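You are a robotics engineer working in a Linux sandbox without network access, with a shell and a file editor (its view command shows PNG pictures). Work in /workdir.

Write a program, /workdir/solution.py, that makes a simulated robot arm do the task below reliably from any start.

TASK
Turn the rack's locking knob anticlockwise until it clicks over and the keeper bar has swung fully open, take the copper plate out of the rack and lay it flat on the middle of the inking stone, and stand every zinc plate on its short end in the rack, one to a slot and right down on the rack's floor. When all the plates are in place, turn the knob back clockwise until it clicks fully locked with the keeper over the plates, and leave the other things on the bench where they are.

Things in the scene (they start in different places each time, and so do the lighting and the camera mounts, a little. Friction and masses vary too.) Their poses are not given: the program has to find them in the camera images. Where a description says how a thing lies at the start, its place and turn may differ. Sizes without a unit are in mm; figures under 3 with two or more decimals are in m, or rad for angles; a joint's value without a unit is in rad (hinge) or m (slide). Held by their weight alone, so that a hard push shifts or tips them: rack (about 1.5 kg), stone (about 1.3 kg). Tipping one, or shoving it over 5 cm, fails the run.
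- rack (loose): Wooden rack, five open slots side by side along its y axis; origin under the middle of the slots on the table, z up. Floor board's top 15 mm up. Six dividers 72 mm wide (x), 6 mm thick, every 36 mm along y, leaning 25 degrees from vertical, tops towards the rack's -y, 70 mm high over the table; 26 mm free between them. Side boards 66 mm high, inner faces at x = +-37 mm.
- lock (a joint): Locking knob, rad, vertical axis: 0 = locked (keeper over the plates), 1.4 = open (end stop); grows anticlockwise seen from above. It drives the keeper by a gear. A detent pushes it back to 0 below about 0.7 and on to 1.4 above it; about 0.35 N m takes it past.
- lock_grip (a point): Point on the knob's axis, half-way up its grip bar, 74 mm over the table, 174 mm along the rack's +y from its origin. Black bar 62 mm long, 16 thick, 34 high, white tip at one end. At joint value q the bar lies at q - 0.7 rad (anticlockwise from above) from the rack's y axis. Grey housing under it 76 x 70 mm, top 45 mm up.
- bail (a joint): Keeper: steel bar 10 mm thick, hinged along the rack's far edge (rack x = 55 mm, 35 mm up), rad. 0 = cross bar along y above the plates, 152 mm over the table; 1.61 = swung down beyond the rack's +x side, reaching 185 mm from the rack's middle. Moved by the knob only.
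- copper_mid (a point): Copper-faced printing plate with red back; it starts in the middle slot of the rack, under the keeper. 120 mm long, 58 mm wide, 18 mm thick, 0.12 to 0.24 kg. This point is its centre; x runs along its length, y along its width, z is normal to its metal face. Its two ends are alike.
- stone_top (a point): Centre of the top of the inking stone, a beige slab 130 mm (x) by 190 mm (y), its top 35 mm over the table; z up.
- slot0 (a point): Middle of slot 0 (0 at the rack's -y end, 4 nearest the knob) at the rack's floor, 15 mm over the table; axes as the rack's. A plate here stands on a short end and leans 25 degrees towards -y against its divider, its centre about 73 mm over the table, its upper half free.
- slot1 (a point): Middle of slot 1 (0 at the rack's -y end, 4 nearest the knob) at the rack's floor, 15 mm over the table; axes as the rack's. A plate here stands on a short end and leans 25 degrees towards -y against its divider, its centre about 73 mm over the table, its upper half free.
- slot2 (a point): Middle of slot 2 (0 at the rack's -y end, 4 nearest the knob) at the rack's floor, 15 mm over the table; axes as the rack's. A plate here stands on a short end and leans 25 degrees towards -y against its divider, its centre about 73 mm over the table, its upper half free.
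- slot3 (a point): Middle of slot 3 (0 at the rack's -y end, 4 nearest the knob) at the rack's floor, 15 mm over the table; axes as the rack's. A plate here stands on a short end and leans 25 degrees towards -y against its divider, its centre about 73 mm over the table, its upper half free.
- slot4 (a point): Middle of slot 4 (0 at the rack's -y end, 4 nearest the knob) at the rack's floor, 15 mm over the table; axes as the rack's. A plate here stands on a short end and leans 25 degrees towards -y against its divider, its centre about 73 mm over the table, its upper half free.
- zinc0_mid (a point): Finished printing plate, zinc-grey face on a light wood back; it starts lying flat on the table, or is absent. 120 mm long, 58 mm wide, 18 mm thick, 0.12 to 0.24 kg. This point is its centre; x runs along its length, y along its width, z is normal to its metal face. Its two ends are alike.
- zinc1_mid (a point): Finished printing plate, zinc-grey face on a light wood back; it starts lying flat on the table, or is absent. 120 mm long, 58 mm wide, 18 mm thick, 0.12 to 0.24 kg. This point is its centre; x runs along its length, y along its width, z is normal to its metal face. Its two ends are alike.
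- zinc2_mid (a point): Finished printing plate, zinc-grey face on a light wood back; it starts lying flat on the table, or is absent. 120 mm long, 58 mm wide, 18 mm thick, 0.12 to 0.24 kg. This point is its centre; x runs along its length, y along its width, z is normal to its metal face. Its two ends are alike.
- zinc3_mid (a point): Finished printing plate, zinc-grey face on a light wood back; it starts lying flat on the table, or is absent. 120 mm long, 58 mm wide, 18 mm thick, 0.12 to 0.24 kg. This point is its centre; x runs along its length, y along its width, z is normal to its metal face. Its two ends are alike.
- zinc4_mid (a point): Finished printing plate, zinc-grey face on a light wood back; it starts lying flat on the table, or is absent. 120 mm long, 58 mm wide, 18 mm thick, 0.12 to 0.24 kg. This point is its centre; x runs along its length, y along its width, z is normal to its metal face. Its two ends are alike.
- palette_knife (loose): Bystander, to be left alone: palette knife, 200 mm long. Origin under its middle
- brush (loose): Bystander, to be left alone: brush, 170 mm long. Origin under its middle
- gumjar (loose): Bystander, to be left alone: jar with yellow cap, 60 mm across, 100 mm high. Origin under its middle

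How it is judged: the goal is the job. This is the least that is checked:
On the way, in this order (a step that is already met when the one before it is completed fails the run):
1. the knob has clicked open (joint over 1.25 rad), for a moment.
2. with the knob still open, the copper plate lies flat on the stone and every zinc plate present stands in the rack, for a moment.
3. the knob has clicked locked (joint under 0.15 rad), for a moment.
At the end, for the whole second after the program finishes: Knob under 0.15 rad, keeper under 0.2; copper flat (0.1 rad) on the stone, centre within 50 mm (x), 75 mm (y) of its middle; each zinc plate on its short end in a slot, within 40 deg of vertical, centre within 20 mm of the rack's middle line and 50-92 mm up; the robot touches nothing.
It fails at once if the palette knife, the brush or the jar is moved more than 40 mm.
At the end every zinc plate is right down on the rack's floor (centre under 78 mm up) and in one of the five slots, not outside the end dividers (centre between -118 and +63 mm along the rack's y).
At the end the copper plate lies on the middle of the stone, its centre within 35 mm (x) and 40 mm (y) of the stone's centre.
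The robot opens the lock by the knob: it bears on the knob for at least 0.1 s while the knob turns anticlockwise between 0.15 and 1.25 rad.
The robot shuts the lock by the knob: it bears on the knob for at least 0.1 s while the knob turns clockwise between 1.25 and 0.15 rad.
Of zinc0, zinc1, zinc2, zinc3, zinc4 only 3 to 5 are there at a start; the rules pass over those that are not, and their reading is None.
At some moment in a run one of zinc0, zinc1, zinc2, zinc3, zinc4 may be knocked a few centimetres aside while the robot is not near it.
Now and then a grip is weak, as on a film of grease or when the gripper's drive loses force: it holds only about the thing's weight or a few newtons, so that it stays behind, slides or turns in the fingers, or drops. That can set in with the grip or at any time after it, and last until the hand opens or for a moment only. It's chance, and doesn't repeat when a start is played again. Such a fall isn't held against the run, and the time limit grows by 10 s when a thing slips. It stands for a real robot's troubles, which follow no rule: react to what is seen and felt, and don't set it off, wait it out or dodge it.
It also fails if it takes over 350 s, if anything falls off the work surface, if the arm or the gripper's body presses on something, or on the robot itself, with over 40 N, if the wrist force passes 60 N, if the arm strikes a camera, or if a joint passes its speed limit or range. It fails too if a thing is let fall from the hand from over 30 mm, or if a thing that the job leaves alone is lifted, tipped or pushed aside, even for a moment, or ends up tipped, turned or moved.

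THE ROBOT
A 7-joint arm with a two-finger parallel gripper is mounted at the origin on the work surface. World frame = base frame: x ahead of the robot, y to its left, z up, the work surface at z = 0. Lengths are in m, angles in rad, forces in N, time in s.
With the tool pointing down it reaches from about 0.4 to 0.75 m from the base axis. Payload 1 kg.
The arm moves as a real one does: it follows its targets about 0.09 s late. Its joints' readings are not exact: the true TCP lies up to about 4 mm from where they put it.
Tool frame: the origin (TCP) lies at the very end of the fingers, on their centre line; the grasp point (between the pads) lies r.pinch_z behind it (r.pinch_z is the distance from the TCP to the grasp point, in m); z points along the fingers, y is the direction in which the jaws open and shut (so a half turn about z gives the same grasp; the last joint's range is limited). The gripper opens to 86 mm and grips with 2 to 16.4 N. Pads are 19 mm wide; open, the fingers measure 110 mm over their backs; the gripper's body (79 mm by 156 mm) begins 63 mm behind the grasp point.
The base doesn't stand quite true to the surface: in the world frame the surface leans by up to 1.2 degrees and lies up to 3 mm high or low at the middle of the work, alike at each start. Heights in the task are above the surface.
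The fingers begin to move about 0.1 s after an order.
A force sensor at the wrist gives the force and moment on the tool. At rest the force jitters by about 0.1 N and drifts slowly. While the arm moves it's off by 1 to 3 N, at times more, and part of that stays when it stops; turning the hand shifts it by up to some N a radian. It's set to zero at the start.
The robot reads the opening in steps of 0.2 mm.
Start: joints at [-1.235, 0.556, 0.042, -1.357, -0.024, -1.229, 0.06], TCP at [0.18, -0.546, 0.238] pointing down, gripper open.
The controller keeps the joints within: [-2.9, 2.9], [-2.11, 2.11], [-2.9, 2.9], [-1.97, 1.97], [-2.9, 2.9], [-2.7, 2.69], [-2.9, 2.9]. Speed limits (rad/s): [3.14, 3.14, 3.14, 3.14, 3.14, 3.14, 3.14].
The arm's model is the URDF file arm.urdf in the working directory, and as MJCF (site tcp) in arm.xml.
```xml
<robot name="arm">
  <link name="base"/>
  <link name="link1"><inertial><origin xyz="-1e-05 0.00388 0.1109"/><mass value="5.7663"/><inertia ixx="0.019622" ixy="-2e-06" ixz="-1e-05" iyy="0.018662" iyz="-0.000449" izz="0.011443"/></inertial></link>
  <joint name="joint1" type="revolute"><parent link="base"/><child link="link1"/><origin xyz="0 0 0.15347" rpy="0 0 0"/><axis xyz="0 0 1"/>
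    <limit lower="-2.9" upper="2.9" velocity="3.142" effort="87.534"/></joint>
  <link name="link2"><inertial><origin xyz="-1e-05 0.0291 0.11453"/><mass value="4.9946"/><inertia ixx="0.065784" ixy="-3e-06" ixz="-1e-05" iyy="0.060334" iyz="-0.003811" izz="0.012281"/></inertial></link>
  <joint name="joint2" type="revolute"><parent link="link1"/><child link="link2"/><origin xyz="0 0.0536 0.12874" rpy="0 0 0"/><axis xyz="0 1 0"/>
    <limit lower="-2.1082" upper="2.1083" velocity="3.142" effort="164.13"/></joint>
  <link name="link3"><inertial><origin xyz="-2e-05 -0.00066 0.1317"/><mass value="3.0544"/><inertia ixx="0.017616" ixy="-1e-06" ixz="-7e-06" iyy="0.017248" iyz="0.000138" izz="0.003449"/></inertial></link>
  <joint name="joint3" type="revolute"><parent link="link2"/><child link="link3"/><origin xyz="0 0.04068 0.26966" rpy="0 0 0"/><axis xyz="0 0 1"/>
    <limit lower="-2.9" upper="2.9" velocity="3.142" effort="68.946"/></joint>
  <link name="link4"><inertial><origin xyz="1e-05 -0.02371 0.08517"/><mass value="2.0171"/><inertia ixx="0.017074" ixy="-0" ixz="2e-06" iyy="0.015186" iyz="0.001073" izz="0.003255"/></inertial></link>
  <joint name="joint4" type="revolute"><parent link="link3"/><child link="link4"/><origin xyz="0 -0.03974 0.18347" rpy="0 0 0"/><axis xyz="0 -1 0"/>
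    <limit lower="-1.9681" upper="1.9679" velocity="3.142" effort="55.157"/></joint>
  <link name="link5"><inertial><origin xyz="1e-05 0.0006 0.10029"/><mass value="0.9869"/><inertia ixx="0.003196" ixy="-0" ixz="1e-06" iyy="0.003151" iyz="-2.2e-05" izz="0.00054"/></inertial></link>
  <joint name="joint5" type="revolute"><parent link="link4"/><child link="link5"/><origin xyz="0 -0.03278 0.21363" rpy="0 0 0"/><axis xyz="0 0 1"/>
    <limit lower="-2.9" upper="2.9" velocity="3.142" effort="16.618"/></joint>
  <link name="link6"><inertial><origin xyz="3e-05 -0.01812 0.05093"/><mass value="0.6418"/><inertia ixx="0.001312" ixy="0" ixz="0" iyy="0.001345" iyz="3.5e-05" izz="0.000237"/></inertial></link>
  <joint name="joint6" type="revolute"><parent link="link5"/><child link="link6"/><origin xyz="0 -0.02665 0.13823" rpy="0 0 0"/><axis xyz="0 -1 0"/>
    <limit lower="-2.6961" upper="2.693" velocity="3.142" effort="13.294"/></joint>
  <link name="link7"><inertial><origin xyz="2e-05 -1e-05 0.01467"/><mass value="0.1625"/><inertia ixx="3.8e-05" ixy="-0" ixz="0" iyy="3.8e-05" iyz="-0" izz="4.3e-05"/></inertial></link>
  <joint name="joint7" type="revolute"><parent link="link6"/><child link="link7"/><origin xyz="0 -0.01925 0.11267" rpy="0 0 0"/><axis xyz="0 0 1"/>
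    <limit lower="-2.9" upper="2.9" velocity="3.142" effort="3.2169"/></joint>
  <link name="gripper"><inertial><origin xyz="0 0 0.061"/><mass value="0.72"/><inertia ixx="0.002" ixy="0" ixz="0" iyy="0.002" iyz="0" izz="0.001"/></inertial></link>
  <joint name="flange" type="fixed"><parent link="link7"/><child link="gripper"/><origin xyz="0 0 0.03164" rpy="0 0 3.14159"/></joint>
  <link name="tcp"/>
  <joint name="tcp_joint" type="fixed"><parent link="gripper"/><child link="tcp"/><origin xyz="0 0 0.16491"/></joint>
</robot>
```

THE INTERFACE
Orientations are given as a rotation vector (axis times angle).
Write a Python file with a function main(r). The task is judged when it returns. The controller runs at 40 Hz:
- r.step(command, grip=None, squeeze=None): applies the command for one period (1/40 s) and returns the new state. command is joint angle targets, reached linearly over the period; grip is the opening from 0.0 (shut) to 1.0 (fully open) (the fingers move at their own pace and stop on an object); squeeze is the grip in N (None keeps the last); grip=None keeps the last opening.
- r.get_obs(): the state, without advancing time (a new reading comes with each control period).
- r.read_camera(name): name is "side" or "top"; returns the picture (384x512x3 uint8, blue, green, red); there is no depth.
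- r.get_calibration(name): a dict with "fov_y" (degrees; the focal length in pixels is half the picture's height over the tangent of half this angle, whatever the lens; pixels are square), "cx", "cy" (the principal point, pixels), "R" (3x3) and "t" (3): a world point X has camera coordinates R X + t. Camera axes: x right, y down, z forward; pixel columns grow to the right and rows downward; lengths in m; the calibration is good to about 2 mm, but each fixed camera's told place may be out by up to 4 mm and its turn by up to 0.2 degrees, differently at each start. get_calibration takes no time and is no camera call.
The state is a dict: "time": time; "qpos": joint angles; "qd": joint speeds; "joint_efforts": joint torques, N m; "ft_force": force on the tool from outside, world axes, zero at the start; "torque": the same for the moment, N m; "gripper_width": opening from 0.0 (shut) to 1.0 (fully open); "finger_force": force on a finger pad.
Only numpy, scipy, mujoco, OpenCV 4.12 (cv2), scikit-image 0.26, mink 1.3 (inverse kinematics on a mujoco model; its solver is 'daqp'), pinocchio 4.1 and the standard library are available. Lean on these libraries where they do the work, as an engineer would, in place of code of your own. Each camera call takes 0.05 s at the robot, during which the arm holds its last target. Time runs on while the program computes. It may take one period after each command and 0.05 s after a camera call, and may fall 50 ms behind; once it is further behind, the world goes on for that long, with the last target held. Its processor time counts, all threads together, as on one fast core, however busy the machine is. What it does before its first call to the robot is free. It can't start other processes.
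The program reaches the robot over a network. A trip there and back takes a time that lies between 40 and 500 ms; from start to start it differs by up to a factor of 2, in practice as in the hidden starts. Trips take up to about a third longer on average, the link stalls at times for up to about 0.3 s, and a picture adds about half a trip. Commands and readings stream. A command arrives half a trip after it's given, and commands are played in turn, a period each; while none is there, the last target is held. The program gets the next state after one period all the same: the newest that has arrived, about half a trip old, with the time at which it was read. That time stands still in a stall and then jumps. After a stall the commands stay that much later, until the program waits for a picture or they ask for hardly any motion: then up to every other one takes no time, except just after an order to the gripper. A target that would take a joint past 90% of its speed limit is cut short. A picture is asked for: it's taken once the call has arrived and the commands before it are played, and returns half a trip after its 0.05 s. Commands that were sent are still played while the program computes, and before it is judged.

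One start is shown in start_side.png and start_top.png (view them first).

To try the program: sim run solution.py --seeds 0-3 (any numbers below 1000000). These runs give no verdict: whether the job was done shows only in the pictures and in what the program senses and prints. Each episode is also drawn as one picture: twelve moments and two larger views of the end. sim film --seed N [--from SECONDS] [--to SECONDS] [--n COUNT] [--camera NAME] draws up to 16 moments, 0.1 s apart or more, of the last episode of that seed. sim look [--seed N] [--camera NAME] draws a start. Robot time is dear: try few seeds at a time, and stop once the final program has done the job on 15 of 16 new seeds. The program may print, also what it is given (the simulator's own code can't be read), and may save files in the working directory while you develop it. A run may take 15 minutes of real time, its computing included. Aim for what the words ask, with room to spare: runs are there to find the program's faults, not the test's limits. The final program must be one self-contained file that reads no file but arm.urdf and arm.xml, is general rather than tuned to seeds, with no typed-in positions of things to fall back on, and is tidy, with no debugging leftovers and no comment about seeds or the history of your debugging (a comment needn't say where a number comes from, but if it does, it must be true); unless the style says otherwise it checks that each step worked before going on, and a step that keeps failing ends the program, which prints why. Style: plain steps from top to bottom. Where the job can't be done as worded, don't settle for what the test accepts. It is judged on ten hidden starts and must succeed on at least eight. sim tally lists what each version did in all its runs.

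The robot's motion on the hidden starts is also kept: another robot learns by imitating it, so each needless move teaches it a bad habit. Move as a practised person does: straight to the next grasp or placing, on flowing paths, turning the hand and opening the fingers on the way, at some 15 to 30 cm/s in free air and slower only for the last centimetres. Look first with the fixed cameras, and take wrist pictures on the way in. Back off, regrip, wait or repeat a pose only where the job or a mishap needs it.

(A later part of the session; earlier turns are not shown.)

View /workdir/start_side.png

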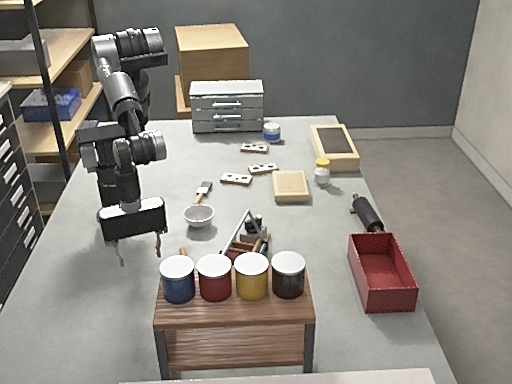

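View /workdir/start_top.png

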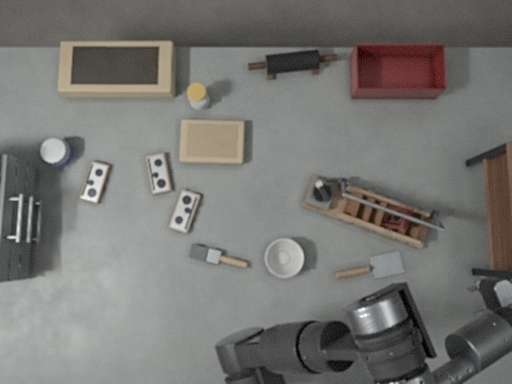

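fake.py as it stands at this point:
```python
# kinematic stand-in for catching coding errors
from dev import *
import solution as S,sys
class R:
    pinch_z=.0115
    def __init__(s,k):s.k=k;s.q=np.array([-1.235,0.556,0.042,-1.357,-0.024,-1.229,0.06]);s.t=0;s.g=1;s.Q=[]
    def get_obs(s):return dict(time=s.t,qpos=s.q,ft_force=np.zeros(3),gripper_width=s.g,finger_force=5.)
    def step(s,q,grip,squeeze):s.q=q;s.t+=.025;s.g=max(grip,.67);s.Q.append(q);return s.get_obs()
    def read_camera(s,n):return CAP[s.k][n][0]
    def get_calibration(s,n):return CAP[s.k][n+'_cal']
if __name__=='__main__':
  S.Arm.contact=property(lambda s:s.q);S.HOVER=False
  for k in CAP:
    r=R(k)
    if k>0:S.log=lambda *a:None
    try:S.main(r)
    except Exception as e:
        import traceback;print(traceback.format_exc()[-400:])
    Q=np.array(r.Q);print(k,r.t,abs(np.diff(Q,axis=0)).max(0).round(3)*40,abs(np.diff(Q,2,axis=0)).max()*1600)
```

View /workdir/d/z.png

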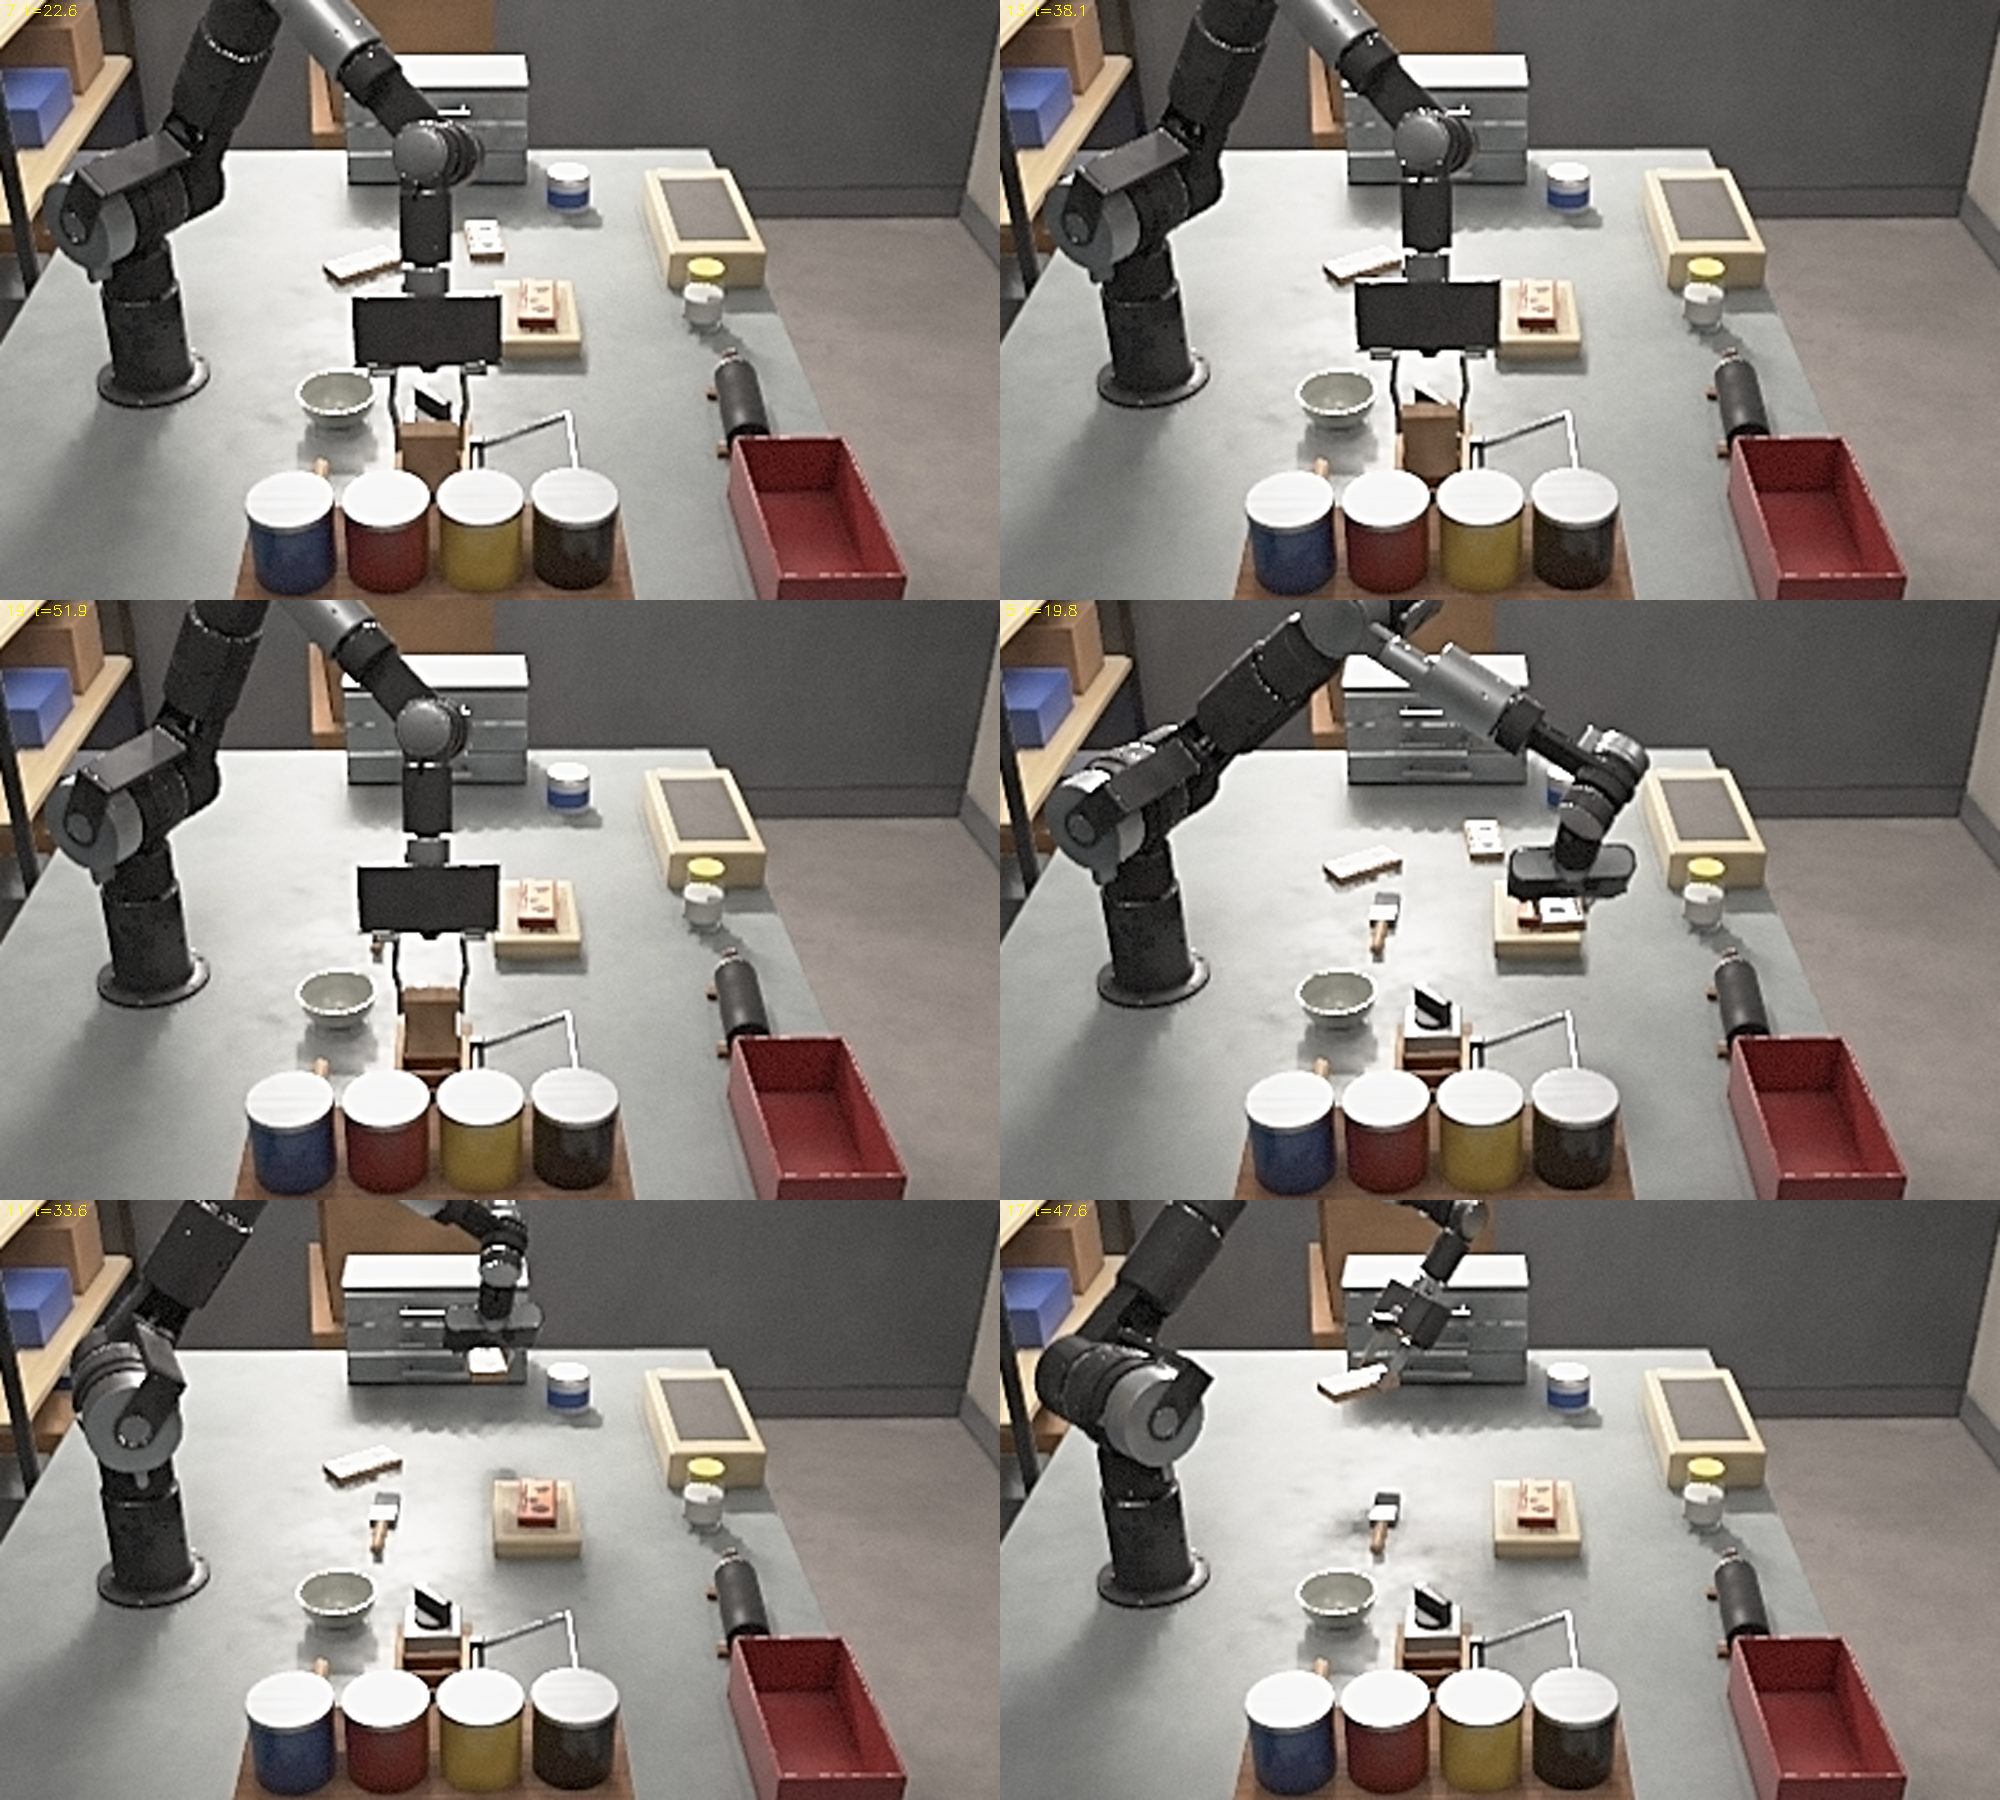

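```bash
cd /workdir; cat > a6.py <<'E'
import pickle,numpy as np,cv2,mujoco,solution as S
from fake import R
arm=S.Arm(R(0))
def caps(q):
    p,h=arm.pose(q);X=arm.data.xpos.copy();M=arm.data.xmat.reshape(-1,3,3)
    return [(X[1],X[2],.1),(X[2],X[3],.075),(X[3],X[4],.07),(X[4]-.05*M[4][:,1],X[4]+.08*M[4][:,1],.075),(X[4],X[5],.065),(X[5],X[6],.05),(X[6],X[7],.055),(X[7],p-.1*h[:,2],.06),(p-.095*h[:,2]-.055*h[:,1],p-.095*h[:,2]+.055*h[:,1],.045),(p-.04*h[:,1],p+.04*h[:,1],.02)]
T=[]
for key,idx in(('082599',(1,2,3,8,9,21)),('026373',(1,2,3,9,15,21))):
  L,I,cal=pickle.load(open('d/run%s.pkl'%key,'rb'))
  for i in idx:
    im=I[i][2].copy();v=S.View(im,cal['top']);m=np.zeros(im.shape[:2],'u1')
    for a,b,r in caps(L[I[i][0]-1][0]):
      for p in np.linspace(a,b,8):
        cv2.circle(m,tuple(v.project(p).astype(int)),int(r*v.focal/(v.cal['R']@p+v.cal['t'])[2]),1,-1)
    cv2.drawContours(im,cv2.findContours(m,0,1)[0],-1,(0,255,0));T.append(im)
  rack=S.find_rack(S.View(I[0][2],cal['top']));v=S.View(I[9][2],cal['top']);rack=S.refine(v,rack,S.rack_probes(v,1.4))
  print([(x,round(float(S.contrast(v,rack,S.ridge(v.grey,S.line((x,-120,85),(x,100,85)),(8,0,0)))),2)) for x in range(164,190,2)])
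cv2.imwrite('d/z.png',np.vstack([np.hstack(T[i:i+4]) for i in(0,4,8)]))
E
python a6.py
```

View /workdir/d/z.png

```text
[(164, -0.1), (166, -0.25), (168, -0.31), (170, -0.16), (172, 0.16), (174, 0.45), (176, 0.49), (178, 0.29), (180, -0.03), (182, -0.26), (184, -0.29), (186, -0.19), (188, -0.09)]
[(164, -0.06), (166, -0.18), (168, -0.23), (170, -0.14), (172, 0.1), (174, 0.28), (176, 0.31), (178, 0.15), (180, -0.06), (182, -0.18), (184, -0.17), (186, -0.08), (188, -0.02)]
```

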